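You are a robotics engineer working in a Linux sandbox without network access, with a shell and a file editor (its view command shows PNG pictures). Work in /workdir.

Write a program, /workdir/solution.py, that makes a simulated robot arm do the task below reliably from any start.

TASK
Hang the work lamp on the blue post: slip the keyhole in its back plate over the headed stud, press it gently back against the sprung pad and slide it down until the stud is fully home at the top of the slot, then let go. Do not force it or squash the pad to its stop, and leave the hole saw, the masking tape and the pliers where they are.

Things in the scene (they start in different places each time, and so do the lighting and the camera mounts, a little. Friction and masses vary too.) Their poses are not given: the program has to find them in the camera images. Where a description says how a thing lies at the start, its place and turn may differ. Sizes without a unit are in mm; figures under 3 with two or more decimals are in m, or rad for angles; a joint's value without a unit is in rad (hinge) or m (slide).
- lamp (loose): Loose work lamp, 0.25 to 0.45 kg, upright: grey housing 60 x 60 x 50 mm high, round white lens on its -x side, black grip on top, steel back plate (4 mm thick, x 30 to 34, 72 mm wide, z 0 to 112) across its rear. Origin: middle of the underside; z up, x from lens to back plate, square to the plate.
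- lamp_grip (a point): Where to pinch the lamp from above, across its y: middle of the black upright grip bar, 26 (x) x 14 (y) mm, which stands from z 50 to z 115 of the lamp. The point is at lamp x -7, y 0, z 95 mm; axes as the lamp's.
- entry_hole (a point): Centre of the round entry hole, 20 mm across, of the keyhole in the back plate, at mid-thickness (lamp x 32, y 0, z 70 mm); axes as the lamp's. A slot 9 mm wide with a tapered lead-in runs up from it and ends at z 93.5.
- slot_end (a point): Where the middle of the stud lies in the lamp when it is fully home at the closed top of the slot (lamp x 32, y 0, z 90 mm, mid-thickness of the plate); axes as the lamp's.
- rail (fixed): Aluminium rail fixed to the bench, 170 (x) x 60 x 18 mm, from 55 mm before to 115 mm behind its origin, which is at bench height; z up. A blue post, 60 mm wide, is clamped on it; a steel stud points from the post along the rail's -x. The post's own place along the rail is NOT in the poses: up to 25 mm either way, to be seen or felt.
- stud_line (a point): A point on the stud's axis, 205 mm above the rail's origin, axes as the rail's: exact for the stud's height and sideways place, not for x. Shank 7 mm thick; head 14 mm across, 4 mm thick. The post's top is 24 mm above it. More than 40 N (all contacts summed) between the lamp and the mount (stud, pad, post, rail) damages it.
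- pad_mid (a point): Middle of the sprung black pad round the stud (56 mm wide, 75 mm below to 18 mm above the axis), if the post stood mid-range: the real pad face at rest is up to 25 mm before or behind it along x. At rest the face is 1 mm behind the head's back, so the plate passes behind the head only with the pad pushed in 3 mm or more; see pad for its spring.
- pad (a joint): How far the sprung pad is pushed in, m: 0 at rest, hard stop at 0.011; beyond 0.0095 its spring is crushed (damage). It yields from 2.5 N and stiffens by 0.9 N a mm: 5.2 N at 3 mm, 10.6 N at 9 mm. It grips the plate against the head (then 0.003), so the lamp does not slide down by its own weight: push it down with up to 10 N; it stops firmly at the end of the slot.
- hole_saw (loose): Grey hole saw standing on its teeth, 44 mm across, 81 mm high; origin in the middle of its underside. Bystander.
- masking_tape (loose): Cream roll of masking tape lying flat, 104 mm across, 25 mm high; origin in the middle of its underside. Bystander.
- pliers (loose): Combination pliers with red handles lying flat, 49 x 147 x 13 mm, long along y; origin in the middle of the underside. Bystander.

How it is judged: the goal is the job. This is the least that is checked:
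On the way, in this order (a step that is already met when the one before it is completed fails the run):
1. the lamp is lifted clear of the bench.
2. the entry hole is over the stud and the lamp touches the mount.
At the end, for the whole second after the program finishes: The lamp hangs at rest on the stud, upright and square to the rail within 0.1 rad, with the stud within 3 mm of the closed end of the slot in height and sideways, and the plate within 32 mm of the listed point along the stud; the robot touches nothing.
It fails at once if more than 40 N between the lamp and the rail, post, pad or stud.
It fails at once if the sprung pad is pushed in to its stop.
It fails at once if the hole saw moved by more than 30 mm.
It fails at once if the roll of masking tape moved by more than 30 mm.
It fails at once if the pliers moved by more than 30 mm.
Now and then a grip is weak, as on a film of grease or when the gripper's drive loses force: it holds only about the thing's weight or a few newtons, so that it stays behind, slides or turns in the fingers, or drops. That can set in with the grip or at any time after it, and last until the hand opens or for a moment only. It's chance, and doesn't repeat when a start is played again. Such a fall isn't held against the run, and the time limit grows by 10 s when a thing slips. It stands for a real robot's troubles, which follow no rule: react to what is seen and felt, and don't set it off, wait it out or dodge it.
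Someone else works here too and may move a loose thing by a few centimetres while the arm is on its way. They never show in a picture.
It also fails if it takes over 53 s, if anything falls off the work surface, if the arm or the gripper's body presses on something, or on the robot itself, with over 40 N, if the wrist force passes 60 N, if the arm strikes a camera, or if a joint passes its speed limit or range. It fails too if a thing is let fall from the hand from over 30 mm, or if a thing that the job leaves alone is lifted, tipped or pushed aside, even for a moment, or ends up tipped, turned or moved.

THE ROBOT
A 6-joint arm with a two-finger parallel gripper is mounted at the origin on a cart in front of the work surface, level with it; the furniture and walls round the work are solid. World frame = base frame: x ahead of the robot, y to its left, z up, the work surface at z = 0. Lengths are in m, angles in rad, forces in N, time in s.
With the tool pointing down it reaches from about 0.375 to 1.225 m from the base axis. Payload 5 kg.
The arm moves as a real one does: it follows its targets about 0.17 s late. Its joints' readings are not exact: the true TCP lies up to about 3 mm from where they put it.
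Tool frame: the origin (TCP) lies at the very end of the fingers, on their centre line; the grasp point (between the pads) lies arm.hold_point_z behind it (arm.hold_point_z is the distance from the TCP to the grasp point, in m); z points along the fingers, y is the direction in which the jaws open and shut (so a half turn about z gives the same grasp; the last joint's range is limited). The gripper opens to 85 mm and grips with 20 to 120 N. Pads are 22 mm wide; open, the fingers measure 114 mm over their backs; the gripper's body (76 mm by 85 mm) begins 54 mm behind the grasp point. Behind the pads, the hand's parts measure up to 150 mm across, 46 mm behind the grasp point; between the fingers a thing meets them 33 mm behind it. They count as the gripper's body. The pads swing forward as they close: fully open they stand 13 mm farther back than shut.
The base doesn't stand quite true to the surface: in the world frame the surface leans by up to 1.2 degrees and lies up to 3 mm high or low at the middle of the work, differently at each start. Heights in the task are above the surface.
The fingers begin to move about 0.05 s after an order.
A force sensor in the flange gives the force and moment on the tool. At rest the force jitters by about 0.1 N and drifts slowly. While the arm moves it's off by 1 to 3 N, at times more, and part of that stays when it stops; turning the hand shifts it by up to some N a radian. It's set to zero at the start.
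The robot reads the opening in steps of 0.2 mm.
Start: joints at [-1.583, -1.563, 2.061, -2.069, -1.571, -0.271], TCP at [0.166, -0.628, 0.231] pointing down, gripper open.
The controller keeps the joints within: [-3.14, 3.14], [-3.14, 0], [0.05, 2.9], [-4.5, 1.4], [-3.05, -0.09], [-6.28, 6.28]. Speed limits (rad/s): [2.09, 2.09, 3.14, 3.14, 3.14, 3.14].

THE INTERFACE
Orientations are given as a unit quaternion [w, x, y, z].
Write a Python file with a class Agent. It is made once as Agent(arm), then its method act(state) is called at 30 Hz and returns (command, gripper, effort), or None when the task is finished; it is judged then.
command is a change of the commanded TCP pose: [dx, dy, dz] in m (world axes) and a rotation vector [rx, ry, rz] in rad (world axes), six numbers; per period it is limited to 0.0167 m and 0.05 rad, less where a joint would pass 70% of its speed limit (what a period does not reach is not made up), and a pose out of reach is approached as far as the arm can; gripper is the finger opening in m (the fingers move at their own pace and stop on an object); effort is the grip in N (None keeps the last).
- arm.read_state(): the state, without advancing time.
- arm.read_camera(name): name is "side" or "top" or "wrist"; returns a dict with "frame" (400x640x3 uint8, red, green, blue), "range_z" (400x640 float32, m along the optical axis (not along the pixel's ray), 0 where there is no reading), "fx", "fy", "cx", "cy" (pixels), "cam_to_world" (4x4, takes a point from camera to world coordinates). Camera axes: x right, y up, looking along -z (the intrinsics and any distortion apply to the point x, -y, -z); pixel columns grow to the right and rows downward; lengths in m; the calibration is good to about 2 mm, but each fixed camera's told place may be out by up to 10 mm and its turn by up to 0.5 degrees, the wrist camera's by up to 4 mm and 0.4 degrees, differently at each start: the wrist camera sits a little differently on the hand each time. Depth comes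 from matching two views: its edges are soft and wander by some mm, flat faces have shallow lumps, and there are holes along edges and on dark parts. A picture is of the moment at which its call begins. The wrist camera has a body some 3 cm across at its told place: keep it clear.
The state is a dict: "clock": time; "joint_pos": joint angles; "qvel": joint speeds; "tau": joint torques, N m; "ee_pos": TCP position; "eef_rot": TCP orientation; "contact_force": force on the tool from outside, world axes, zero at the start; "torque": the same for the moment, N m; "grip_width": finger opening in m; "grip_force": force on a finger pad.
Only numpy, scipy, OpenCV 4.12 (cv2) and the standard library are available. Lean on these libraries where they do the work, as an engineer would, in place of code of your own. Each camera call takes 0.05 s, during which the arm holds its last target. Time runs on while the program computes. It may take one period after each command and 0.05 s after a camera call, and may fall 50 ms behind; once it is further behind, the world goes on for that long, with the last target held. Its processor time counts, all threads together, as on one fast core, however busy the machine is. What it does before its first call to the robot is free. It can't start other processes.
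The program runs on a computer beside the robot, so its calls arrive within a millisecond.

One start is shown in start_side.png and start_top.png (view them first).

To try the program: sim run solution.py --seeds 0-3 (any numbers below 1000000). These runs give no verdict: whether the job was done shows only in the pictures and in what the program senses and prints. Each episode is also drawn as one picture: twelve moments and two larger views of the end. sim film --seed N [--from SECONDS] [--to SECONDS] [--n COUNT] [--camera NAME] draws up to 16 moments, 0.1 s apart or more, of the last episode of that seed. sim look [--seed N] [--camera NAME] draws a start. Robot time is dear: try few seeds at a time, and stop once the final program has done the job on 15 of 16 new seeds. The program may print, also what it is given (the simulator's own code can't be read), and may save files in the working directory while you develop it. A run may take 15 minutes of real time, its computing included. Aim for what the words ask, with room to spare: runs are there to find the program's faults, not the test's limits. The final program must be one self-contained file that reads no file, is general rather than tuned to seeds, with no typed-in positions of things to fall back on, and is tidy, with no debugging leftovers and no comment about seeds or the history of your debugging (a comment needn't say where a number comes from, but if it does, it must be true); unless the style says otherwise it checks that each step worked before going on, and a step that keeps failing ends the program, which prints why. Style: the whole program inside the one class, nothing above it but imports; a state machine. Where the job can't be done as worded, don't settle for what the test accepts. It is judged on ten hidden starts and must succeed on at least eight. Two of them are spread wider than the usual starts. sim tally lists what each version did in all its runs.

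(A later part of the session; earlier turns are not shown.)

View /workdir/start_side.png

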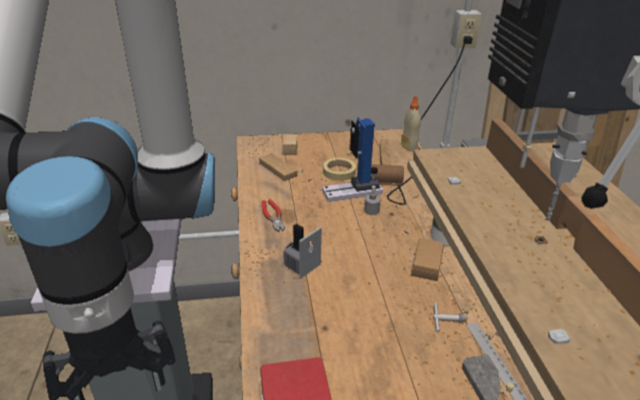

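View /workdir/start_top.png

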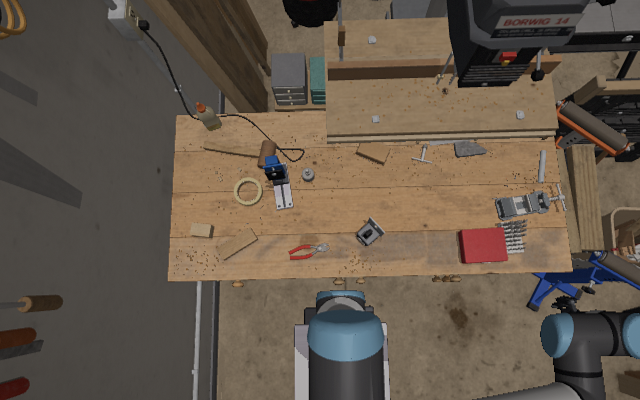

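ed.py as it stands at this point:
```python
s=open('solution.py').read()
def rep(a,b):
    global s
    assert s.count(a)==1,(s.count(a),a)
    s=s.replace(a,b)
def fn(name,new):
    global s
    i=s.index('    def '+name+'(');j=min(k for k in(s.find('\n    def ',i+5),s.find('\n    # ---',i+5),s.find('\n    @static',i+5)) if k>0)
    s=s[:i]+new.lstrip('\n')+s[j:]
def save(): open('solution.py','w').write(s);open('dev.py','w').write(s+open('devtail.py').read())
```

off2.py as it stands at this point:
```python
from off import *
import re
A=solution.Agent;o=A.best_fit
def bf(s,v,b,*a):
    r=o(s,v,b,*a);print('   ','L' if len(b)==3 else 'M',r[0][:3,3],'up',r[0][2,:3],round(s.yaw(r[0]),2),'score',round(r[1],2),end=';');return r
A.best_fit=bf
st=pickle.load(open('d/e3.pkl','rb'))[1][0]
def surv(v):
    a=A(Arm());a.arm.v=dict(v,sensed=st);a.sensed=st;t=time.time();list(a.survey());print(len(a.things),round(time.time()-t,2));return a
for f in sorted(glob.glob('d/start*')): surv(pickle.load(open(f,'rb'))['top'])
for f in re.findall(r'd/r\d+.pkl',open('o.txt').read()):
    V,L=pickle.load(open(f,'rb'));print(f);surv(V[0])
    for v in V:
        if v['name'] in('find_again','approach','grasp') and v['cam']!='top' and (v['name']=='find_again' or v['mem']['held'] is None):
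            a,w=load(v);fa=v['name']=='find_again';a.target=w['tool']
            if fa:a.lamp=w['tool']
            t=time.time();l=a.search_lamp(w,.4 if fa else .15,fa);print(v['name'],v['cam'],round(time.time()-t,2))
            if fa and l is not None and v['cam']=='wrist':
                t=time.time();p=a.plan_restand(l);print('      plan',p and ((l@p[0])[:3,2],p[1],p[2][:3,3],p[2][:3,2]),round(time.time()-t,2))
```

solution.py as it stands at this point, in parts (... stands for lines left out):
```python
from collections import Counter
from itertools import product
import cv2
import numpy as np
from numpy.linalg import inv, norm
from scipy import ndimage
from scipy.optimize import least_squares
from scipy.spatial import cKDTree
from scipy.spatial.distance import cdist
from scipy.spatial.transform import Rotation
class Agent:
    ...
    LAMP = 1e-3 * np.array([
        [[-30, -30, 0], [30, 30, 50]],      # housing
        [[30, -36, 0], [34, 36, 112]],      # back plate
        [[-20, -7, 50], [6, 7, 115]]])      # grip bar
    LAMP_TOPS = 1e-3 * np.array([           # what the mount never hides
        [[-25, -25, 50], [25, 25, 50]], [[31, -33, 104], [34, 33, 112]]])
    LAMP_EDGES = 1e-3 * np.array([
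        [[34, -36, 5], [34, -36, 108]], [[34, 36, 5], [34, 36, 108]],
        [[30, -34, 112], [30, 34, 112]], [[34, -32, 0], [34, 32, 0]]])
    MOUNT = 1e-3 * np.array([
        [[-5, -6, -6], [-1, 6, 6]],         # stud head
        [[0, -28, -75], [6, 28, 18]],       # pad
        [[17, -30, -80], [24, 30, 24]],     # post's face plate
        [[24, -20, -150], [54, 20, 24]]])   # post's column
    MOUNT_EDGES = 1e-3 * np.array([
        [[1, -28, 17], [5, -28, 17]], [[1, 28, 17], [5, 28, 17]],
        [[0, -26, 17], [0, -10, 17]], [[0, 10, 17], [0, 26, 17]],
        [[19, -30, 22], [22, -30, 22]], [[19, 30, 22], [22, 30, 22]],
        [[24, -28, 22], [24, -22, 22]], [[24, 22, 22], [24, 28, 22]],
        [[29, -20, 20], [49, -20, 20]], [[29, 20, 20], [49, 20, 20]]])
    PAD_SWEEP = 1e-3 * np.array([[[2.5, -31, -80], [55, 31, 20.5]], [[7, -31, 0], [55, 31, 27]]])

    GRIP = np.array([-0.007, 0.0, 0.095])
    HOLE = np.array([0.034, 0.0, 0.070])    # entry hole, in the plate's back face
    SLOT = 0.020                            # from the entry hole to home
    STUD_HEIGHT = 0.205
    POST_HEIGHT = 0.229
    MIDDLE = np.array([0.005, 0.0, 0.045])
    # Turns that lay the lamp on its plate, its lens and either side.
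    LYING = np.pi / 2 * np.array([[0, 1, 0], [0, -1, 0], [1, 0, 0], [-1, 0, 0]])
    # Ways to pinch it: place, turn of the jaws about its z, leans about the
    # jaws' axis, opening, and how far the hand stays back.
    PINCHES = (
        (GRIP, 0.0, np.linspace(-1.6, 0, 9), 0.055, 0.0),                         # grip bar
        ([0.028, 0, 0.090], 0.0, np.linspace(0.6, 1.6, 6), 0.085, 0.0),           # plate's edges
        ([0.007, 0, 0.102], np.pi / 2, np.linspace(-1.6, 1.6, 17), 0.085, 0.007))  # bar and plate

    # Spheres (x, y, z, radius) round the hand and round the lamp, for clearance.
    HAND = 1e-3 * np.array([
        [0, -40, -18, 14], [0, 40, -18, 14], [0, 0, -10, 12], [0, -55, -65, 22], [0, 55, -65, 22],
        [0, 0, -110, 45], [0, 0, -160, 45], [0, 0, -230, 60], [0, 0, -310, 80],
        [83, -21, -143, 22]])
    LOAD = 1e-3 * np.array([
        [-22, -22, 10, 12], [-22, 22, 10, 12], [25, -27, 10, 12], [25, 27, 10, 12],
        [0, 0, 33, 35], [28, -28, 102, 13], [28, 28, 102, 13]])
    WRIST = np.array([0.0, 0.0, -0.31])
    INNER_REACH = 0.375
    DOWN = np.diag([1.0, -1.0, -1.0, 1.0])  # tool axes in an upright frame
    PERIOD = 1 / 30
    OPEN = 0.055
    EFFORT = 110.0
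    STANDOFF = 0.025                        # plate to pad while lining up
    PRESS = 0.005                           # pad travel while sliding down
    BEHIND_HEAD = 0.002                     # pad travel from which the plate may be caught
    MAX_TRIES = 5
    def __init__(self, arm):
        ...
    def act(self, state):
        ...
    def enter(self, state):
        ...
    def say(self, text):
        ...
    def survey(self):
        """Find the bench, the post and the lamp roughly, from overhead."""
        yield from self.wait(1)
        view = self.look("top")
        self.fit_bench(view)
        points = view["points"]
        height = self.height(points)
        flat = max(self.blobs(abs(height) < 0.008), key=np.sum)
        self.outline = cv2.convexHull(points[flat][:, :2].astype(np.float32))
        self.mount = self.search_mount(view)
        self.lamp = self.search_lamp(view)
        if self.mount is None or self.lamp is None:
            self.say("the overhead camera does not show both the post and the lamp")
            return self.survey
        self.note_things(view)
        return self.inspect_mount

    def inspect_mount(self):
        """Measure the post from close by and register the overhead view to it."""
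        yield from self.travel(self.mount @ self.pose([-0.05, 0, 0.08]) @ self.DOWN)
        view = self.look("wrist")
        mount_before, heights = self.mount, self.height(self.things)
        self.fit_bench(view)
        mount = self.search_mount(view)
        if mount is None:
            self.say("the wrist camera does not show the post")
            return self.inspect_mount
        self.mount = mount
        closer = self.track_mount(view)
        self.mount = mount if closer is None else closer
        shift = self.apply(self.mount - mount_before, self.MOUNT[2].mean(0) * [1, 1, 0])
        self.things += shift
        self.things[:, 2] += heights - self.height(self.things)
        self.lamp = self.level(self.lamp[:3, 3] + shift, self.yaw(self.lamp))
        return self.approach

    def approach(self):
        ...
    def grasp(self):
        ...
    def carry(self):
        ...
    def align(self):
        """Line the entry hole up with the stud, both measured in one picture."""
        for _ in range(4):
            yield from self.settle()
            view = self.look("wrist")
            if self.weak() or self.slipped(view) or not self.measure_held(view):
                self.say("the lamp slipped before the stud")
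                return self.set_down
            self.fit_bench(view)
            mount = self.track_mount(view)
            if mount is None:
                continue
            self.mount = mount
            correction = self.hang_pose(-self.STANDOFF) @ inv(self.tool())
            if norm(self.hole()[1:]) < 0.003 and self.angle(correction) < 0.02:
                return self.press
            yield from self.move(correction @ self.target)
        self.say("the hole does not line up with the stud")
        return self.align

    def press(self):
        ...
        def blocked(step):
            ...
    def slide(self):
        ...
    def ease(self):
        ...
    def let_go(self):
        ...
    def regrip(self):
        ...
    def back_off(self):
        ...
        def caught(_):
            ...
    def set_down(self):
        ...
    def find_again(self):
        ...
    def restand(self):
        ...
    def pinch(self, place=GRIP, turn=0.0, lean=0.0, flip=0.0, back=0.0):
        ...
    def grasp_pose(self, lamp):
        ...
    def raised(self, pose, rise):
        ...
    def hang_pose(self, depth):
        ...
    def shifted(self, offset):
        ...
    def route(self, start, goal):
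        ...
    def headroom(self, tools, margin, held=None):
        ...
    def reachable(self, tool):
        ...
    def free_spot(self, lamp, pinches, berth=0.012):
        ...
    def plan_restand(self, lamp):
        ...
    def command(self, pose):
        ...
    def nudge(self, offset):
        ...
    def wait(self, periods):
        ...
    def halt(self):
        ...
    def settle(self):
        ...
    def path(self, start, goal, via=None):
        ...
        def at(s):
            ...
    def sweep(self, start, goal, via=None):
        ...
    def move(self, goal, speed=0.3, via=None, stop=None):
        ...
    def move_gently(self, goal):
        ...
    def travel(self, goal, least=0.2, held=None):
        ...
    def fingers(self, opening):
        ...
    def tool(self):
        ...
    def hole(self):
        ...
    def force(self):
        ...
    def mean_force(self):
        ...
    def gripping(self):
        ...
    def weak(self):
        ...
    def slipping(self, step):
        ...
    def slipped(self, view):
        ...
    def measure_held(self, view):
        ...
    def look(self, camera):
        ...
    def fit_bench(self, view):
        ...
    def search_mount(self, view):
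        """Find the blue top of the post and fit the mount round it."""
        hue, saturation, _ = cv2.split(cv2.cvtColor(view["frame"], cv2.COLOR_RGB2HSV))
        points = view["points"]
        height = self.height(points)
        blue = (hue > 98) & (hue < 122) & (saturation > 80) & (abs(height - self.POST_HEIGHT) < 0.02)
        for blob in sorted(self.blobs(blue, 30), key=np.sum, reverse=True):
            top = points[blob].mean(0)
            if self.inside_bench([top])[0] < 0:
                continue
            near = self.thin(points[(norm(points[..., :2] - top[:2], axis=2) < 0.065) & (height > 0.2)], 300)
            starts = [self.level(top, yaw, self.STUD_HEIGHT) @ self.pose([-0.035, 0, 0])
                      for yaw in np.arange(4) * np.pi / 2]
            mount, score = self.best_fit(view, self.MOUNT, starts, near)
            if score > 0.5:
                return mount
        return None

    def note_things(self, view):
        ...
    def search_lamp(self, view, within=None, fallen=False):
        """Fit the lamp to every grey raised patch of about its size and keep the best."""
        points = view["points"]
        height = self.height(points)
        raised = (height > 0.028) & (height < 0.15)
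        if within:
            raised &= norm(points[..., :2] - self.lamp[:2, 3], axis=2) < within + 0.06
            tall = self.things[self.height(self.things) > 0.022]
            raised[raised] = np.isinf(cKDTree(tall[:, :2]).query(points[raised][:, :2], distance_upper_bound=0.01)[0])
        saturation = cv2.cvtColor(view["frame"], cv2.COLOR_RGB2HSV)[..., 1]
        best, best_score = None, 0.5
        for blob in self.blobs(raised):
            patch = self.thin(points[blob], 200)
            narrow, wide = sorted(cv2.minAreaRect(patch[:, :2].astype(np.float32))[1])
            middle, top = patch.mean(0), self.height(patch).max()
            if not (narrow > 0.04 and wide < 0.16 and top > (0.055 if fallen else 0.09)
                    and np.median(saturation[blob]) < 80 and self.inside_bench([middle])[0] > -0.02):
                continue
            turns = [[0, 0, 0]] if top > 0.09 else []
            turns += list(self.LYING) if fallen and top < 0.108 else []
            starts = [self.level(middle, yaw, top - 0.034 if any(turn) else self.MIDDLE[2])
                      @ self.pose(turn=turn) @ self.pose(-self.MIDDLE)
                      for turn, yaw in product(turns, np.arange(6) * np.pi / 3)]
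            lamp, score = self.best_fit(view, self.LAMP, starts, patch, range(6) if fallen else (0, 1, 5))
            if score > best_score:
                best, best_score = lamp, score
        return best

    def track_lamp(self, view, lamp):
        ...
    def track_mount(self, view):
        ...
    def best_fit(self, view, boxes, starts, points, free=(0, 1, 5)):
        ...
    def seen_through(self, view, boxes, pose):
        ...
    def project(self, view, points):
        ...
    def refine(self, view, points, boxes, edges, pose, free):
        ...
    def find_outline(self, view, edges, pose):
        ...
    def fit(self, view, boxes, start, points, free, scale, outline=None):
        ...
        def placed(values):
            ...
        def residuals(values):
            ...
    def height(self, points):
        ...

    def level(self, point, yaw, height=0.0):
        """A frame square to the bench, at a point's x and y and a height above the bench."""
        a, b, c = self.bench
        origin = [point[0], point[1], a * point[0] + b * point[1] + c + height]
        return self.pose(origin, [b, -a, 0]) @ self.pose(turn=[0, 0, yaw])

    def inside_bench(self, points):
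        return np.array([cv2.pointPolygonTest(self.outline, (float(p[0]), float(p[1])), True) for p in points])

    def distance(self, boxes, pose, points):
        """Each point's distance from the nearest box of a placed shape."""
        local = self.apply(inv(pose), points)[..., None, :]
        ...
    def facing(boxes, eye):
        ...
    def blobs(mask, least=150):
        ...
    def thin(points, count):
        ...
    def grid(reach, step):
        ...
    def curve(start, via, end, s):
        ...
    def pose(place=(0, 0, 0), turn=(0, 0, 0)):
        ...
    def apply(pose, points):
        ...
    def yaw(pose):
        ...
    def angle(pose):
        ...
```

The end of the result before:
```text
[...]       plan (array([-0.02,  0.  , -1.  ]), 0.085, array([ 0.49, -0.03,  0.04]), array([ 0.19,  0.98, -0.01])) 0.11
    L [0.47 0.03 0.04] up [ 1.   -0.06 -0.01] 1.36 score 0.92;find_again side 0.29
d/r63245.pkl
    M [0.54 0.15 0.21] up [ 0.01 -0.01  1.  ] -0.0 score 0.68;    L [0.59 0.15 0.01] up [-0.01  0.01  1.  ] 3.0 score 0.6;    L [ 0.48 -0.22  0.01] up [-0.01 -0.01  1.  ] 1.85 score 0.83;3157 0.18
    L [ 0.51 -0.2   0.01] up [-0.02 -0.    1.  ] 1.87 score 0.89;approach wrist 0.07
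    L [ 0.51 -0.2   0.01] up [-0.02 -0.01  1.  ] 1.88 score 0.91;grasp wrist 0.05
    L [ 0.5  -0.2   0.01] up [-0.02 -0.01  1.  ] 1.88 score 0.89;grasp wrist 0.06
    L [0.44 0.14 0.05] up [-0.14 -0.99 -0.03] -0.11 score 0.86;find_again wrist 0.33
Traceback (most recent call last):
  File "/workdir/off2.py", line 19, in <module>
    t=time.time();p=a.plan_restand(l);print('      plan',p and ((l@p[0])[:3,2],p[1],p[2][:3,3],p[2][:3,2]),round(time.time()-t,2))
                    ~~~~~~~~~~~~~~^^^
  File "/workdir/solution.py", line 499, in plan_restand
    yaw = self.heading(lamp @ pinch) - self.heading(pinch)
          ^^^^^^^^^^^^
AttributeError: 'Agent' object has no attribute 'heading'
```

```bash
cd /workdir; python3 - <<'E'
from ed import *
import ed
rep('''    def inside_bench(''','''    def heading(self, tool):
        """The tool's turn about the vertical, whatever its lean."""
        upright = tool @ self.DOWN
        return np.arctan2(upright[1, 0] - upright[0, 1], upright[0, 0] + upright[1, 1])

    def inside_bench(''')
i=ed.s.index('    PINCHES = (');j=ed.s.index('\n    # Spheres (x')
rep(ed.s[i:j],'''    PINCHES = (
        (GRIP, 0.0, np.linspace(-1.6, 0, 9), 0.055, 0.0),                          # grip bar
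        ([-0.008, 0, 0.025], 0.0, (-1.9, -1.6), 0.085, 0.0),                       # housing's sides
        ([0.028, 0, 0.090], 0.0, (0.6, 0.75, 0.9), 0.085, 0.0),                    # plate's edges, high
        ([0.028, 0, 0.045], 0.0, (1.3, 1.6, 1.9), 0.085, 0.0),                     # plate's edges, low
        ([0.007, 0, 0.102], np.pi / 2, np.linspace(-1.5, 1.5, 21), 0.085, 0.007),  # bar and plate
        ([0.0, 0, 0.027], np.pi / 2, (-1.8, -1.6, 1.6, 1.8), 0.085, 0.010))        # lens and plate
''')
rep('''        raised = (height > 0.028) & (height < 0.15)
''','''        raised = (height > 0.028) & (height < 0.15)
        raised &= norm(points[..., :2] - self.apply(self.mount, self.POST)[:2], axis=2) > 0.04
''')
rep("best, best_score = None, 0.5","best, best_score = None, 0.62")
rep("    STUD_HEIGHT =","    POST = np.array([0.035, 0.0, 0.0])      # middle of the post in the mount's frame\n    STUD_HEIGHT =")
rep("self.pose([-0.035, 0, 0])\n                      for yaw in np.arange(4) * np.pi / 2]","self.pose(-self.POST)\n                      for yaw in np.arange(10) * np.pi / 5]")
rep("self.MOUNT[2].mean(0) * [1, 1, 0]","self.POST")
rep('''        self.lamp = self.search_lamp(view)
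        if self.mount is None or self.lamp is None:''','''        self.lamp = None if self.mount is None else self.search_lamp(view)
        if self.lamp is None:''')
rep('''        view = self.look("top")
''','''        camera = "side" if self.tries[self.survey] > 3 else "top"
        view = self.look(camera)
''')
rep('''"the overhead camera does not''','''f"the {camera} camera does not''')
rep("roughly, from overhead.","roughly, with a fixed camera.")
rep("register the overhead view to it","register the fixed camera's view to it")
rep('''        self.fit_bench(view)
        mount = self.search_mount(view)
        if mount is None:
            self.say("the wrist camera does not show the post")
            return self.inspect_mount
        self.mount = mount
        closer = self.track_mount(view)
        self.mount = mount if closer is None else closer
''','''        self.fit_bench(view)
        mount = self.search_mount(view)
        mount = None if mount is None else self.track_mount(view, mount)
        if mount is None:
            self.say("the wrist camera does not show the post")
            return self.inspect_mount
        self.mount = mount
''')
rep('''self.yaw(self.lamp))
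        return self.approach

    def approach''','''self.yaw(self.lamp))
        return self.inspect_mount if self.angle(mount @ inv(mount_before)) > 0.3 else self.approach

    def approach''')
rep("mount = self.track_mount(view)\n","mount = self.track_mount(view, self.mount)\n")
fn('track_mount','''
    def track_mount(self, view, mount):
        """Measure the mount near a known pose."""
        place = mount[:3, 3]
        points = view["points"][::2, ::2].reshape(-1, 3)
        points = points[norm(points - place, axis=1) < 0.1]
        start = self.level(place, self.yaw(mount), self.height(place))
        return self.refine(view, points, self.MOUNT, self.MOUNT_EDGES, start, [0, 1, 2, 5])
''')
save()
E
OMP_NUM_THREADS=1 python3 off2.py | grep -v -e 'grasp wrist' -e 'approach wrist' | sed 's/up \[[^]]*\]//g'
```

```text
    M [0.54 0.16 0.21]  -0.1 score 0.96;    L [ 0.54 -0.17  0.  ]  1.32 score 0.81;3161 0.26
    M [0.63 0.03 0.22]  -1.05 score 0.94;    L [0.88 0.45 0.02]  1.97 score 0.35;    L [ 0.52 -0.07  0.01]  -3.04 score 0.78;3114 0.29
    M [0.66 0.1  0.2 ]  -1.12 score 0.91;    L [ 0.9   0.48 -0.  ]  -2.66 score 0.47;    L [ 0.46 -0.14 -0.01]  -2.62 score 0.82;3440 0.29
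    M [0.57 0.23 0.2 ]  0.02 score 0.89;    L [ 0.9   0.45 -0.01]  -0.71 score 0.36;    L [ 0.65 -0.05  0.  ]  1.0 score 0.86;3479 0.26
    M [0.56 0.22 0.21]  -0.19 score 0.93;    L [0.89 0.47 0.01]  -1.28 score 0.4;    L [ 0.62 -0.06  0.01]  -2.36 score 0.8;3415 0.31
    M [0.61 0.11 0.21]  -0.22 score 0.93;    L [0.89 0.45 0.02]  -0.88 score 0.36;    L [ 0.49 -0.15  0.  ]  -0.21 score 0.8;3475 0.28
    M [0.56 0.11 0.21]  -0.02 score 0.87;    L [0.88 0.46 0.01]  1.9 score 0.35;    L [ 0.59 -0.16  0.01]  2.05 score 0.82;3392 0.27
    M [0.6  0.22 0.2 ]  0.25 score 0.97;    L [ 0.6  -0.09 -0.01]  0.48 score 0.9;3398 0.26
    M [0.58 0.11 0.2 ]  -0.06 score 0.95;    L [ 0.88  0.45 -0.01]  2.33 score 0.33;    L [ 0.59 -0.15 -0.01]  -0.41 score 0.85;3178 0.28
    M [0.52 0.13 0.21]  -0.19 score 0.94;    L [0.88 0.46 0.01]  1.82 score 0.35;    L [ 0.56 -0.19  0.01]  -1.31 score 0.87;3470 0.26
    M [0.54 0.12 0.21]  0.08 score 0.88;    L [0.88 0.44 0.01]  2.05 score 0.4;    L [ 0.59 -0.19  0.01]  0.13 score 0.83;3481 0.27
    M [0.51 0.05 0.2 ]  -0.25 score 0.96;    L [ 0.98  0.15 -0.  ]  3.1 score 0.29;    L [ 0.87  0.46 -0.  ]  1.79 score 0.38;    L [ 0.56 -0.33  0.  ]  2.25 score 0.81;3481 0.29
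    M [0.54 0.21 0.2 ]  -0.15 score 0.89;    L [ 0.43 -0.17 -0.01]  -2.97 score 0.8;3435 0.2
    M [0.62 0.21 0.21]  0.13 score 0.87;    L [ 0.38 -0.29  0.  ]  -1.25 score 0.87;3249 0.21
d/r40108.pkl
    M [0.54 0.02 0.22]  -0.06 score 0.87;    L [0.87 0.45 0.01]  1.9 score 0.31;    L [ 0.51 -0.24  0.02]  -0.03 score 0.88;3511 0.24
    L [0.41 0.11 0.04]  2.21 score 0.9;find_again wrist 0.42
      plan (array([-0.15,  0.22, -0.96]), 0.085, array([0.38, 0.01, 0.04]), array([ 0.48, -0.87,  0.02])) 0.05
    L [0.41 0.11 0.03]  2.21 score 0.94;find_again side 0.29
d/r33336.pkl
    M [0.57 0.22 0.22]  -0.24 score 0.98;    L [0.89 0.46 0.01]  2.14 score 0.34;    L [ 0.56 -0.14  0.02]  1.22 score 0.83;3462 0.23
    L [0.47 0.22 0.05]  1.67 score 0.93;find_again wrist 0.36
      plan (array([ 0.46, -0.65, -0.6 ]), 0.085, array([0.48, 0.04, 0.01]), array([0.01, 0.01, 1.  ])) 0.06
    L [0.45 0.22 0.04]  1.44 score 0.89;find_again side 0.38
d/r96795.pkl
    M [0.63 0.1  0.21]  0.05 score 0.93;    L [ 0.53 -0.08  0.  ]  -0.13 score 0.86;3422 0.22
    L [0.48 0.02 0.04]  2.1 score 0.9;find_again wrist 0.37
      plan (array([-0.02,  0.  , -1.  ]), 0.085, array([ 0.49, -0.03,  0.04]), array([ 0.19,  0.98, -0.01])) 0.06
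    L [0.47 0.03 0.04]  1.36 score 0.92;find_again side 0.29
d/r63245.pkl
    M [0.55 0.15 0.21]  -0.1 score 0.8;    L [ 0.48 -0.22  0.01]  1.85 score 0.83;3157 0.23
    L [0.44 0.14 0.05]  -0.11 score 0.86;find_again wrist 0.31
      plan (array([-0.18, -0.74, -0.65]), 0.085, array([0.45, 0.04, 0.01]), array([-0.01,  0.02,  1.  ])) 0.04
    L [0.43 0.15 0.04]  -0.12 score 0.95;find_again side 0.34
d/r41253.pkl
    M [0.52 0.07 0.21]  0.12 score 0.87;    L [0.87 0.47 0.01]  1.67 score 0.32;    L [ 0.4  -0.15 -0.  ]  -0.05 score 0.85;3087 0.26
    L [ 0.48 -0.03  0.03]  -0.47 score 0.96;find_again wrist 0.38
      plan (array([ 0.4 ,  0.63, -0.66]), 0.085, array([ 0.41, -0.07, -0.  ]), array([-0.02, -0.02,  1.  ])) 0.05
    L [ 0.47 -0.03  0.02]  -0.51 score 0.77;find_again side 0.31
d/r71678.pkl
    M [0.49 0.12 0.19]  0.01 score 0.96;    L [ 0.46 -0.11 -0.01]  0.34 score 0.87;3374 0.2
    L [ 0.37 -0.01  0.04]  -0.01 score 0.87;find_again wrist 0.3
      plan (array([-0.34,  0.65, -0.68]), 0.085, array([ 0.39, -0.13,  0.01]), array([0.01, 0.  , 1.  ])) 0.05
find_again side 0.03
```

```bash
cd /workdir; python3 - <<'E'
from ed import *
import ed
i=ed.s.index('            if self.inside_bench([top])');j=ed.s.index('            mount, score =')
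rep(ed.s[i:j],'''            around = (norm(points[..., :2] - top[:2], axis=2) < 0.065) & (height > 0.2)
            pad = around & (saturation < 60)
            if self.inside_bench([top])[0] < 0 or not pad.any():
                continue
            dx, dy, _ = top - points[pad].mean(0)
            near = self.thin(points[around], 300)
            starts = [self.level(top, np.arctan2(dy, dx) + turn, self.STUD_HEIGHT) @ self.pose(-self.POST)
                      for turn in (-0.3, -0.1, 0.1, 0.3)]
''')
save()
E
OMP_NUM_THREADS=1 python3 off2.py | grep ' M ' | sed 's/up \[[^]]*\]//g' | cut -c1-45 | paste - -
(cat dev.py inj.py; echo "MODES=[('carry',lambda h:abs(h[1])<120,.4,.03),('align',lambda h:True,.4,.03),('press',lambda h:h[0]>-8,.4,.03),('press',lambda h:h[0]>1,.4,.03)]") > dev2.py; sim run dev2.py --seeds 20-25 | cut -c1-165 | tee o2.txt
```

```text
    M [0.54 0.16 0.21]  -0.1 score 0.96;    L	    M [0.61 0.02 0.22]  -0.16 score 0.95;    
    M [0.64 0.09 0.2 ]  -0.1 score 0.94;    L	    M [0.57 0.23 0.2 ]  0.03 score 0.89;    L
    M [0.56 0.21 0.21]  -0.18 score 0.93;    	    M [0.61 0.11 0.21]  -0.22 score 0.93;    
    M [0.56 0.11 0.21]  -0.02 score 0.87;    	    M [0.6  0.22 0.2 ]  0.25 score 0.97;    L
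    M [0.58 0.11 0.2 ]  -0.06 score 0.95;    	    M [0.52 0.13 0.21]  -0.17 score 0.94;    
    M [0.54 0.12 0.21]  0.08 score 0.88;    L	    M [0.51 0.05 0.2 ]  -0.25 score 0.96;    
    M [0.54 0.21 0.2 ]  -0.15 score 0.89;    	    M [0.62 0.21 0.21]  0.17 score 0.89;    L
    M [0.54 0.02 0.22]  -0.04 score 0.87;    	    M [0.57 0.22 0.22]  -0.24 score 0.98;    
    M [0.63 0.1  0.21]  0.05 score 0.93;    L	    M [0.55 0.16 0.21]  -0.28 score 0.87;    
    M [0.52 0.07 0.21]  0.12 score 0.87;    L	    M [0.49 0.12 0.19]  0.03 score 0.96;    L
seed 20: ran (63.08 s, 0.95 s of it while the program computed)
  peaks (forces smoothed over 0.04 s; joint_speed as a share of its limit): {'wrist_N': 17.82, 'joint_speed': 0.41}; upsets: ['lamp was moved 26 mm at 4.2 s']
  printed:
      0.0 s  > inspect_mount 
      3.3 s  > approach 
      4.9 s  > grasp lamp [ 0.48 -0.22  0.01] yaw 0.08 clear 1.000
      7.5 s  > carry hole [ -29.65 -237.12 -134.49] F [-6.35 -7.68  1.16] inhand [ 0.22 -0.   -0.04] [-0.03 -0.02 -0.03] g 107
      7.6 s  the grip weakened or the lamp slipped on the way
      7.6 s  > set_down hole [ -29.82 -236.95 -134.28] F [-6.1  -7.41 -3.93] inhand [ 0.22 -0.   -0.04] [-0.03 -0.02 -0.03] g 47
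      8.8 s  > approach hole [ -29.8  -236.96 -132.53] F [-6.07 -7.69 -0.24] inhand [-0.42 -0.08 -5.15] [ 0.11 -0.04 -0.02] g 0
     10.0 s  > grasp lamp [ 0.48 -0.22  0.01] yaw 0.07 clear 1.000
     12.5 s  > carry hole [ -30.14 -237.84 -134.5 ] F [-6.44 -7.59  1.66] inhand [ 0.17 -0.   -0.  ] [-0.08 -0.1  -0.08] g 107
     15.3 s  > align hole [-32.12   0.02  -2.85] F [-5.7  -7.15 -3.81] inhand [ 0.17 -0.   -0.  ] [-0.08 -0.1  -0.08] g 107
     15.3 s  INJECT 1 align [-32.12   0.02  -2.85]
     15.6 s  the lamp slipped before the stud
     15.6 s  > set_down hole [-25.27   0.    -0.08] F [-6.66 -7.23 -0.09] inhand [ 0.17 -0.   -0.  ] [-0.08 -0.1  -0.08] g 0
     16.7 s  > find_again hole [-84.55 -27.72 -92.86] F [-5.87 -6.87 -1.12] inhand [ 0.17 -0.   -0.  ] [-0.08 -0.1  -0.08] g 0
     19.2 s  > restand hole [-123.99  -30.45   88.73] F [-5.42 -7.17 -0.17] inhand [ 0.17 -0.   -0.  ] [-0.08 -0.1  -0.08] g 0
     29.4 s  > restand hole [-131.7  -114.67 -139.64] F [2.48 0.99 0.81] inhand [ 0.17 -0.   -0.  ] [-0.08 -0.1  -0.08] g 0
     40.7 s  > approach hole [-121.32 -115.62 -110.1 ] F [ 2.13 -4.55  5.18] inhand [ 0.17 -0.   -0.  ] [-0.08 -0.1  -0.08] g 0
     43.6 s  > grasp lamp [ 0.42 -0.05  0.  ] yaw -0.09 clear 0.197
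     46.3 s  > carry hole [ -91.66  -71.72 -134.79] F [-5.92 -6.48  1.4 ] inhand [ 0.23  0.   -0.17] [-0.06 -0.1  -0.02] g 107
     46.4 s  the grip weakened or the lamp slipped on the way
     46.4 s  > set_down hole [ -91.73  -71.69 -134.77] F [-6.07 -6.15 -3.08] inhand [ 0.23  0.   -0.17] [-0.06 -0.1  -0.02] g 58
     47.6 s  > approach hole [ -91.72  -71.74 -132.78] F [-6.25 -6.47  0.19] inhand [-0.07 -0.04 -2.52] [-0.02 -0.06  0.01] g 0
     48.8 s  > grasp lamp [ 0.42 -0.05  0.  ] yaw -0.10 clear 1.000
     51.3 s  > carry hole [ -91.91  -71.9  -134.76] F [-5.3  -5.96  2.07] inhand [ 0.22 -0.   -0.15] [-0.02 -0.09  0.09] g 107
     53.3 s  > align hole [-32.12   0.01  -2.85] F [-6.23 -7.49 -3.38] inhand [ 0.22 -0.   -0.15] [-0.02 -0.09  0.09] g 107
     53.7 s  > press hole [-25.67   0.55  -0.59] F [-6.61 -7.37 -3.78] inhand [ 0.2  -0.   -0.21] [ 0.01 -0.11 -0.04] g 107
    d/r40108.pkl
     56.4 s  > slide hole [ 4.66  0.05 -0.34] F [-6.82 -0.34  0.91] inhand [ 0.16 -0.06 -0.17] [ 0.02  0.09 -0.02] g 107
    d/r40108.pkl
     59.8 s  > ease hole [  5.33   0.07 -19.84] F [-5.49  0.17  7.38] inhand [ 0.14  0.04 -0.26] [-0.03 -0.22 -0.04] g 108
     60.2 s  > let_go hole [  3.7    0.05 -19.85] F [-4.11 -0.34  6.36] inhand [ 0.14  0.04 -0.26] [-0.03 -0.22 -0.04] g 108
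    d/r40108.pkl
     61.7 s  the lamp hangs 0.4 mm from home, 0.003 rad off square
     61.7 s  > END hole [ 3.58  0.07 50.08] F [0.2  0.07 2.82] inhand [ 0.14  0.04 -0.26] [-0.03 -0.22 -0.04] g 0
    d/r40108.pkl
seed 21: ran (44.82 s, 0.58 s of it while the program computed)
  peaks (forces smoothed over 0.04 s; joint_speed as a share of its limit): {'wrist_N': 9.05, 'joint_speed': 0.57}
  printed:
      0.0 s  > inspect_mount 
      4.0 s  > approach 
      6.2 s  > grasp lamp [ 0.55 -0.15  0.01] yaw 1.23 clear 1.000
      8.6 s  > carry hole [  63.61 -317.99 -136.33] F [-2.85 -2.01  1.11] inhand [ 0.19  0.   -1.24] [-0.04  0.04  0.21] g 107
     12.2 s  > align hole [-32.09   0.04  -2.9 ] F [-2.09  0.66 -3.19] inhand [ 0.19  0.   -1.24] [-0.04  0.04  0.21] g 107
     12.2 s  INJECT 1 align [-32.09   0.04  -2.9 ]
     12.5 s  the lamp slipped before the stud
     12.5 s  > set_down hole [-25.28  -0.02  -0.11] F [-2.05  0.74  0.12] inhand [ 0.19  0.   -1.24] [-0.04  0.04  0.21] g 0
     13.7 s  > find_again hole [ -6.09 -85.31 -95.99] F [-2.58 -0.62 -0.77] inhand [ 0.19  0.   -1.24] [-0.04  0.04  0.21] g 0
     16.2 s  > restand hole [-47.84 -89.26  86.61] F [-1.46  0.6  -0.11] inhand [ 0.19  0.   -1.24] [-0.04  0.04  0.21] g 0
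     27.7 s  > approach hole [   6.52 -211.77 -134.76] F [-2.75  1.66  2.53] inhand [ 0.19  0.   -1.24] [-0.04  0.04  0.21] g 0
     30.1 s  > grasp lamp [0.48 0.04 0.01] yaw -0.78 clear 0.333
     32.8 s  > carry hole [ -17.74 -194.18 -135.54] F [-0.35 -0.12  3.02] inhand [ 0.14  0.   -1.43] [-0.02  0.05  0.23] g 108
     35.4 s  > align hole [-32.07   0.04  -2.89] F [-1.82  0.41 -3.27] inhand [ 0.14  0.   -1.43] [-0.02  0.05  0.23] g 107
     35.7 s  > press hole [-25.4   -0.75  -0.26] F [-2.25  0.55 -3.67] inhand [ 0.11 -0.12 -1.45] [-0.23  0.03  0.11] g 107
     38.3 s  > slide hole [ 4.66 -0.12 -0.28] F [-6.29 -0.27  1.37] inhand [ 0.05 -0.24 -1.36] [-0.24  0.24  0.09] g 107
     41.7 s  > ease hole [  5.12  -0.03 -19.87] F [-5.38 -0.21  7.34] inhand [-0.   -0.24 -1.44] [-0.25  0.04  0.06] g 108
     42.1 s  > let_go hole [  3.78  -0.05 -19.83] F [-4.26  0.12  6.79] inhand [-0.   -0.24 -1.44] [-0.25  0.04  0.06] g 108
     43.5 s  the lamp hangs 0.2 mm from home, 0.005 rad off square
     43.5 s  > END hole [ 3.68 -0.09 50.06] F [0.31 0.05 3.21] inhand [-0.   -0.24 -1.44] [-0.25  0.04  0.06] g 0
    d/r33336.pkl
seed 22: ran (25.67 s, 0.09 s of it while the program computed)
  peaks (forces smoothed over 0.04 s; joint_speed as a share of its limit): {'wrist_N': 9.47, 'joint_speed': 0.31}
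  printed:
      0.0 s  > inspect_mount 
      3.6 s  > approach 
      5.1 s  > grasp lamp [ 0.53 -0.07  0.  ] yaw -0.15 clear 1.000
      7.5 s  > carry hole [ -84.02 -164.27 -134.85] F [ 2.47 -1.25  1.06] inhand [-0.11 -0.   -0.79] [-0.02  0.02  0.34] g 107
      8.5 s  INJECT 0 carry [ -86.87 -117.46 -106.72]
      8.7 s  the grip weakened or the lamp slipped on the way
      8.7 s  > set_down hole [ -83.49  -91.19 -102.47] F [3.28 0.79 0.46] inhand [-0.11 -0.   -0.79] [-0.02  0.02  0.34] g 0
     10.4 s  > approach hole [ -78.27  -57.02 -132.32] F [ 2.56 -1.32 -0.  ] inhand [-11.07  -2.21 -37.33] [0.16 0.12 2.45] g 0
     11.6 s  > grasp lamp [0.52 0.03 0.  ] yaw -0.03 clear 0.174
     14.1 s  > carry hole [ -79.93  -57.2  -134.64] F [ 3.01 -1.15  1.31] inhand [-0.02 -0.   -0.79] [-0.03  0.03  0.12] g 107
     16.0 s  > align hole [-32.05   0.01  -2.74] F [ 2.67 -1.18 -2.27] inhand [-0.02 -0.   -0.79] [-0.03  0.03  0.12] g 107
     16.3 s  > press hole [-24.98  -0.04  -0.18] F [ 2.65 -1.16 -2.94] inhand [-0.07 -0.04 -0.78] [ 0.01 -0.    0.13] g 107
     19.0 s  > slide hole [ 4.58 -0.06 -0.42] F [-6.18 -0.18  1.3 ] inhand [-0.13 -0.05 -0.78] [-0.    0.16  0.01] g 107
     22.5 s  > ease hole [  5.06  -0.03 -19.97] F [-5.77  0.    6.84] inhand [-0.21  0.   -0.77] [0.01 0.19 0.02] g 108
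     22.9 s  > let_go hole [  3.6   -0.   -19.94] F [-4.62 -0.04  6.28] inhand [-0.21  0.   -0.77] [0.01 0.19 0.02] g 108
     24.4 s  the lamp hangs 0.2 mm from home, 0.006 rad off square
     24.4 s  > END hole [ 3.63 -0.03 50.02] F [ 0.48 -0.12  2.61] inhand [-0.21  0.   -0.77] [0.01 0.19 0.02] g 0
    d/r96795.pkl
seed 23: ran (50.18 s, 0.2 s of it while the program computed)
  peaks (forces smoothed over 0.04 s; joint_speed as a share of its limit): {'wrist_N': 9.08, 'joint_speed': 0.57}; upsets: ['lamp was moved 27 mm at 2.0 s']
  printed:
      0.0 s  > inspect_mount 
      3.7 s  > approach 
      6.3 s  > grasp lamp [ 0.51 -0.2   0.01] yaw 1.88 clear 1.000
      8.8 s  > carry hole [   8.45 -324.2  -135.81] F [-14.    -7.19   0.59] inhand [ 0.36  0.   -1.14] [-0.05  0.05 -0.05] g 108
     10.4 s  the grip weakened or the lamp slipped on the way
     10.4 s  > set_down hole [ -26.4  -219.32 -105.21] F [-15.67   1.72  -2.74] inhand [ 0.36  0.   -1.14] [-0.05  0.05 -0.05] g 32
     12.1 s  > approach hole [ -32.43 -198.82 -133.54] F [-13.86   0.83   0.41] inhand [ 0.62 -0.11 -4.71] [-0.12  1.45 -0.27] g 0
     13.4 s  > grasp lamp [ 0.46 -0.06  0.01] yaw 0.84 clear 1.000
     16.0 s  > carry hole [ -31.46 -198.89 -135.56] F [-14.13   0.81   1.25] inhand [ 0.49  0.   -1.12] [ 0.09  0.1  -0.05] g 108
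     17.5 s  INJECT 0 carry [ -36.53 -113.19  -99.21]
     17.6 s  the grip weakened or the lamp slipped on the way
     17.6 s  > set_down hole [-42.41 -80.36 -96.15] F [-7.81  4.67  0.89] inhand [ 0.49  0.   -1.12] [ 0.09  0.1  -0.05] g 0
     18.1 s  > find_again hole [ -41.94  -91.4  -107.88] F [-7.97  4.05 -0.1 ] inhand [  0.51   1.44 -12.74] [-0.09  0.06 -0.43] g 0
     20.5 s  > approach hole [ -78.5  -107.02   75.6 ] F [-7.99  4.28  0.2 ] inhand [  0.51   1.44 -12.74] [-0.09  0.06 -0.43] g 0
     21.8 s  no room for the wrist camera behind the lamp
     21.8 s  > restand hole [-37.84 -70.95 -24.15] F [-7.85  4.34  0.01] inhand [  0.51   1.44 -12.74] [-0.09  0.06 -0.43] g 0
     31.6 s  > approach hole [-120.91 -169.02 -101.36] F [ -6.12 -11.07   0.01] inhand [  0.51   1.44 -12.74] [-0.09  0.06 -0.43] g 0
     35.3 s  > grasp lamp [0.44 0.01 0.01] yaw -0.11 clear 0.161
     37.8 s  > carry hole [ -39.72 -163.28 -135.31] F [-7.29  4.38  1.57] inhand [ 0.15  0.   -1.28] [-0.03 -0.04 -0.17] g 107
     40.4 s  > align hole [-32.13   0.05  -2.92] F [-7.08  4.81 -3.36] inhand [ 0.15  0.   -1.28] [-0.03 -0.04 -0.17] g 107
     40.8 s  > press hole [-25.7   -0.17  -0.26] F [-7.44  4.52 -3.73] inhand [ 0.21 -0.04 -1.25] [ 0.    0.02 -0.2 ] g 107
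     43.5 s  > slide hole [ 4.54 -0.01 -0.41] F [-6.7  -0.27  1.16] inhand [ 0.14 -0.02 -1.19] [-0.08  0.29 -0.23] g 107
     47.0 s  > ease hole [  5.08   0.1  -19.77] F [-5.63 -0.22  7.65] inhand [ 0.03  0.11 -1.23] [-0.1   0.1  -0.36] g 108
     47.3 s  > let_go hole [  3.74   0.09 -19.79] F [-4.4   0.08  7.16] inhand [ 0.03  0.11 -1.23] [-0.1   0.1  -0.36] g 108
     48.8 s  the lamp hangs 0.3 mm from home, 0.003 rad off square
     48.8 s  > END hole [ 3.65  0.05 50.2 ] F [ 0.52 -0.12  3.39] inhand [ 0.03  0.11 -1.23] [-0.1   0.1  -0.36] g 0
    d/r63245.pkl
seed 24: ran (42.01 s, 0.16 s of it while the program computed)
  peaks (forces smoothed over 0.04 s; joint_speed as a share of its limit): {'wrist_N': 16.82, 'joint_speed': 0.4}; upsets: ['lamp was moved 35 mm at 4.3 s']
  printed:
      0.0 s  > inspect_mount 
      3.4 s  > approach 
      5.2 s  > grasp lamp [ 0.38 -0.17 -0.  ] yaw -0.12 clear 1.000
      7.7 s  > carry hole [-120.73 -231.88 -133.92] F [ 2.39 -3.27  2.41] inhand [-0.09  0.   -0.24] [-0.1  -0.13  0.06] g 107
     10.5 s  > align hole [-32.13  -0.07  -2.82] F [ 1.46 -3.52 -3.62] inhand [-0.09  0.   -0.24] [-0.1  -0.13  0.06] g 78
     10.8 s  > press hole [-25.64   0.9   -0.55] F [ 1.18 -3.59 -3.54] inhand [-0.03  0.02 -0.27] [ 0.01 -0.1   0.15] g 78
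     11.9 s  INJECT 2 press [-7.89  0.04  0.07]
     12.0 s  the plate did not get behind the head
     12.0 s  > back_off hole [-7.41  0.    0.08] F [-0.18  0.19  2.72] inhand [-0.03  0.02 -0.27] [ 0.01 -0.1   0.15] g 0
     12.3 s  > set_down hole [-13.05  -0.    -6.4 ] F [0.77 0.82 3.07] inhand [-0.24  0.14 -6.94] [-0.04 -0.21  0.13] g 0
     13.3 s  > find_again hole [-85.4  -45.41 -93.39] F [-0.32 -0.51  2.43] inhand [-0.24  0.14 -6.94] [-0.04 -0.21  0.13] g 0
     15.8 s  > restand hole [-123.69  -43.06   82.03] F [ 0.72 -0.19  3.02] inhand [-0.24  0.14 -6.94] [-0.04 -0.21  0.13] g 0
     24.8 s  > approach hole [-106.1   -33.66  -95.14] F [4.43 0.67 4.24] inhand [-0.24  0.14 -6.94] [-0.04 -0.21  0.13] g 0
     27.3 s  > grasp lamp [ 0.41 -0.01 -0.  ] yaw -0.32 clear 1.000
     30.0 s  > carry hole [ -93.08  -84.41 -134.38] F [0.75 0.95 5.67] inhand [-0.13 -0.   -0.25] [-0.12 -0.09  0.21] g 107
     32.3 s  > align hole [-32.13  -0.06  -2.81] F [0.73 0.17 0.02] inhand [-0.13 -0.   -0.25] [-0.12 -0.09  0.21] g 107
     32.6 s  > press hole [-25.49   0.16  -0.46] F [ 0.11 -0.12 -0.27] inhand [-0.14 -0.01 -0.3 ] [ 0.02 -0.15  0.14] g 107
     35.3 s  > slide hole [ 4.76  0.06 -0.26] F [-6.88 -0.1   1.81] inhand [-0.1  -0.02 -0.32] [-0.01 -0.21  0.19] g 107
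     38.8 s  > ease hole [  5.26   0.32 -19.97] F [-5.56 -0.18  7.17] inhand [-0.13  0.24 -0.37] [ 0.22 -0.45  0.12] g 108
     39.2 s  > let_go hole [  3.59   0.31 -19.98] F [-4.13 -0.88  6.22] inhand [-0.13  0.24 -0.37] [ 0.22 -0.45  0.12] g 108
     40.7 s  the lamp hangs 0.2 mm from home, 0.004 rad off square
     40.7 s  > END hole [ 3.58  0.33 49.99] F [ 0.28 -0.02  2.77] inhand [-0.13  0.24 -0.37] [ 0.22 -0.45  0.12] g 0
    d/r41253.pkl
seed 25: stopped at 9.97 s: the force at the wrist passed 60 N (9.97 s, 0.1 s of it while the program computed)
  peaks (forces smoothed over 0.04 s; joint_speed as a share of its limit): {'wrist_N': 62.73, 'joint_speed': 0.42}
  printed:
      0.0 s  > inspect_mount 
      3.5 s  > approach 
      5.1 s  > grasp lamp [ 0.47 -0.1   0.  ] yaw 0.35 clear 1.000
      7.7 s  > carry hole [  24.2  -216.36 -134.22] F [0.88 0.77 3.38] inhand [ 0.   -0.   -0.58] [-0.08  0.01 -0.22] g 107
      9.3 s  INJECT 0 carry [ -29.97 -111.49  -97.29]
      9.3 s  the grip weakened or the lamp slipped on the way
      9.3 s  > set_down hole [-34.48 -95.7  -96.1 ] F [ 0.51 -0.97 -1.66] inhand [ 0.   -0.   -0.58] [-0.08  0.01 -0.22] g 4
seed 20 drawn, picture: /workdir/pics/film_50_20.png
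seed 21 drawn, picture: /workdir/pics/film_50_21.png
seed 22 drawn, picture: /workdir/pics/film_50_22.png
seed 23 drawn, picture: /workdir/pics/film_50_23.png
seed 24 drawn, picture: /workdir/pics/film_50_24.png
seed 25 drawn, picture: /workdir/pics/film_50_25.png
6 run
```

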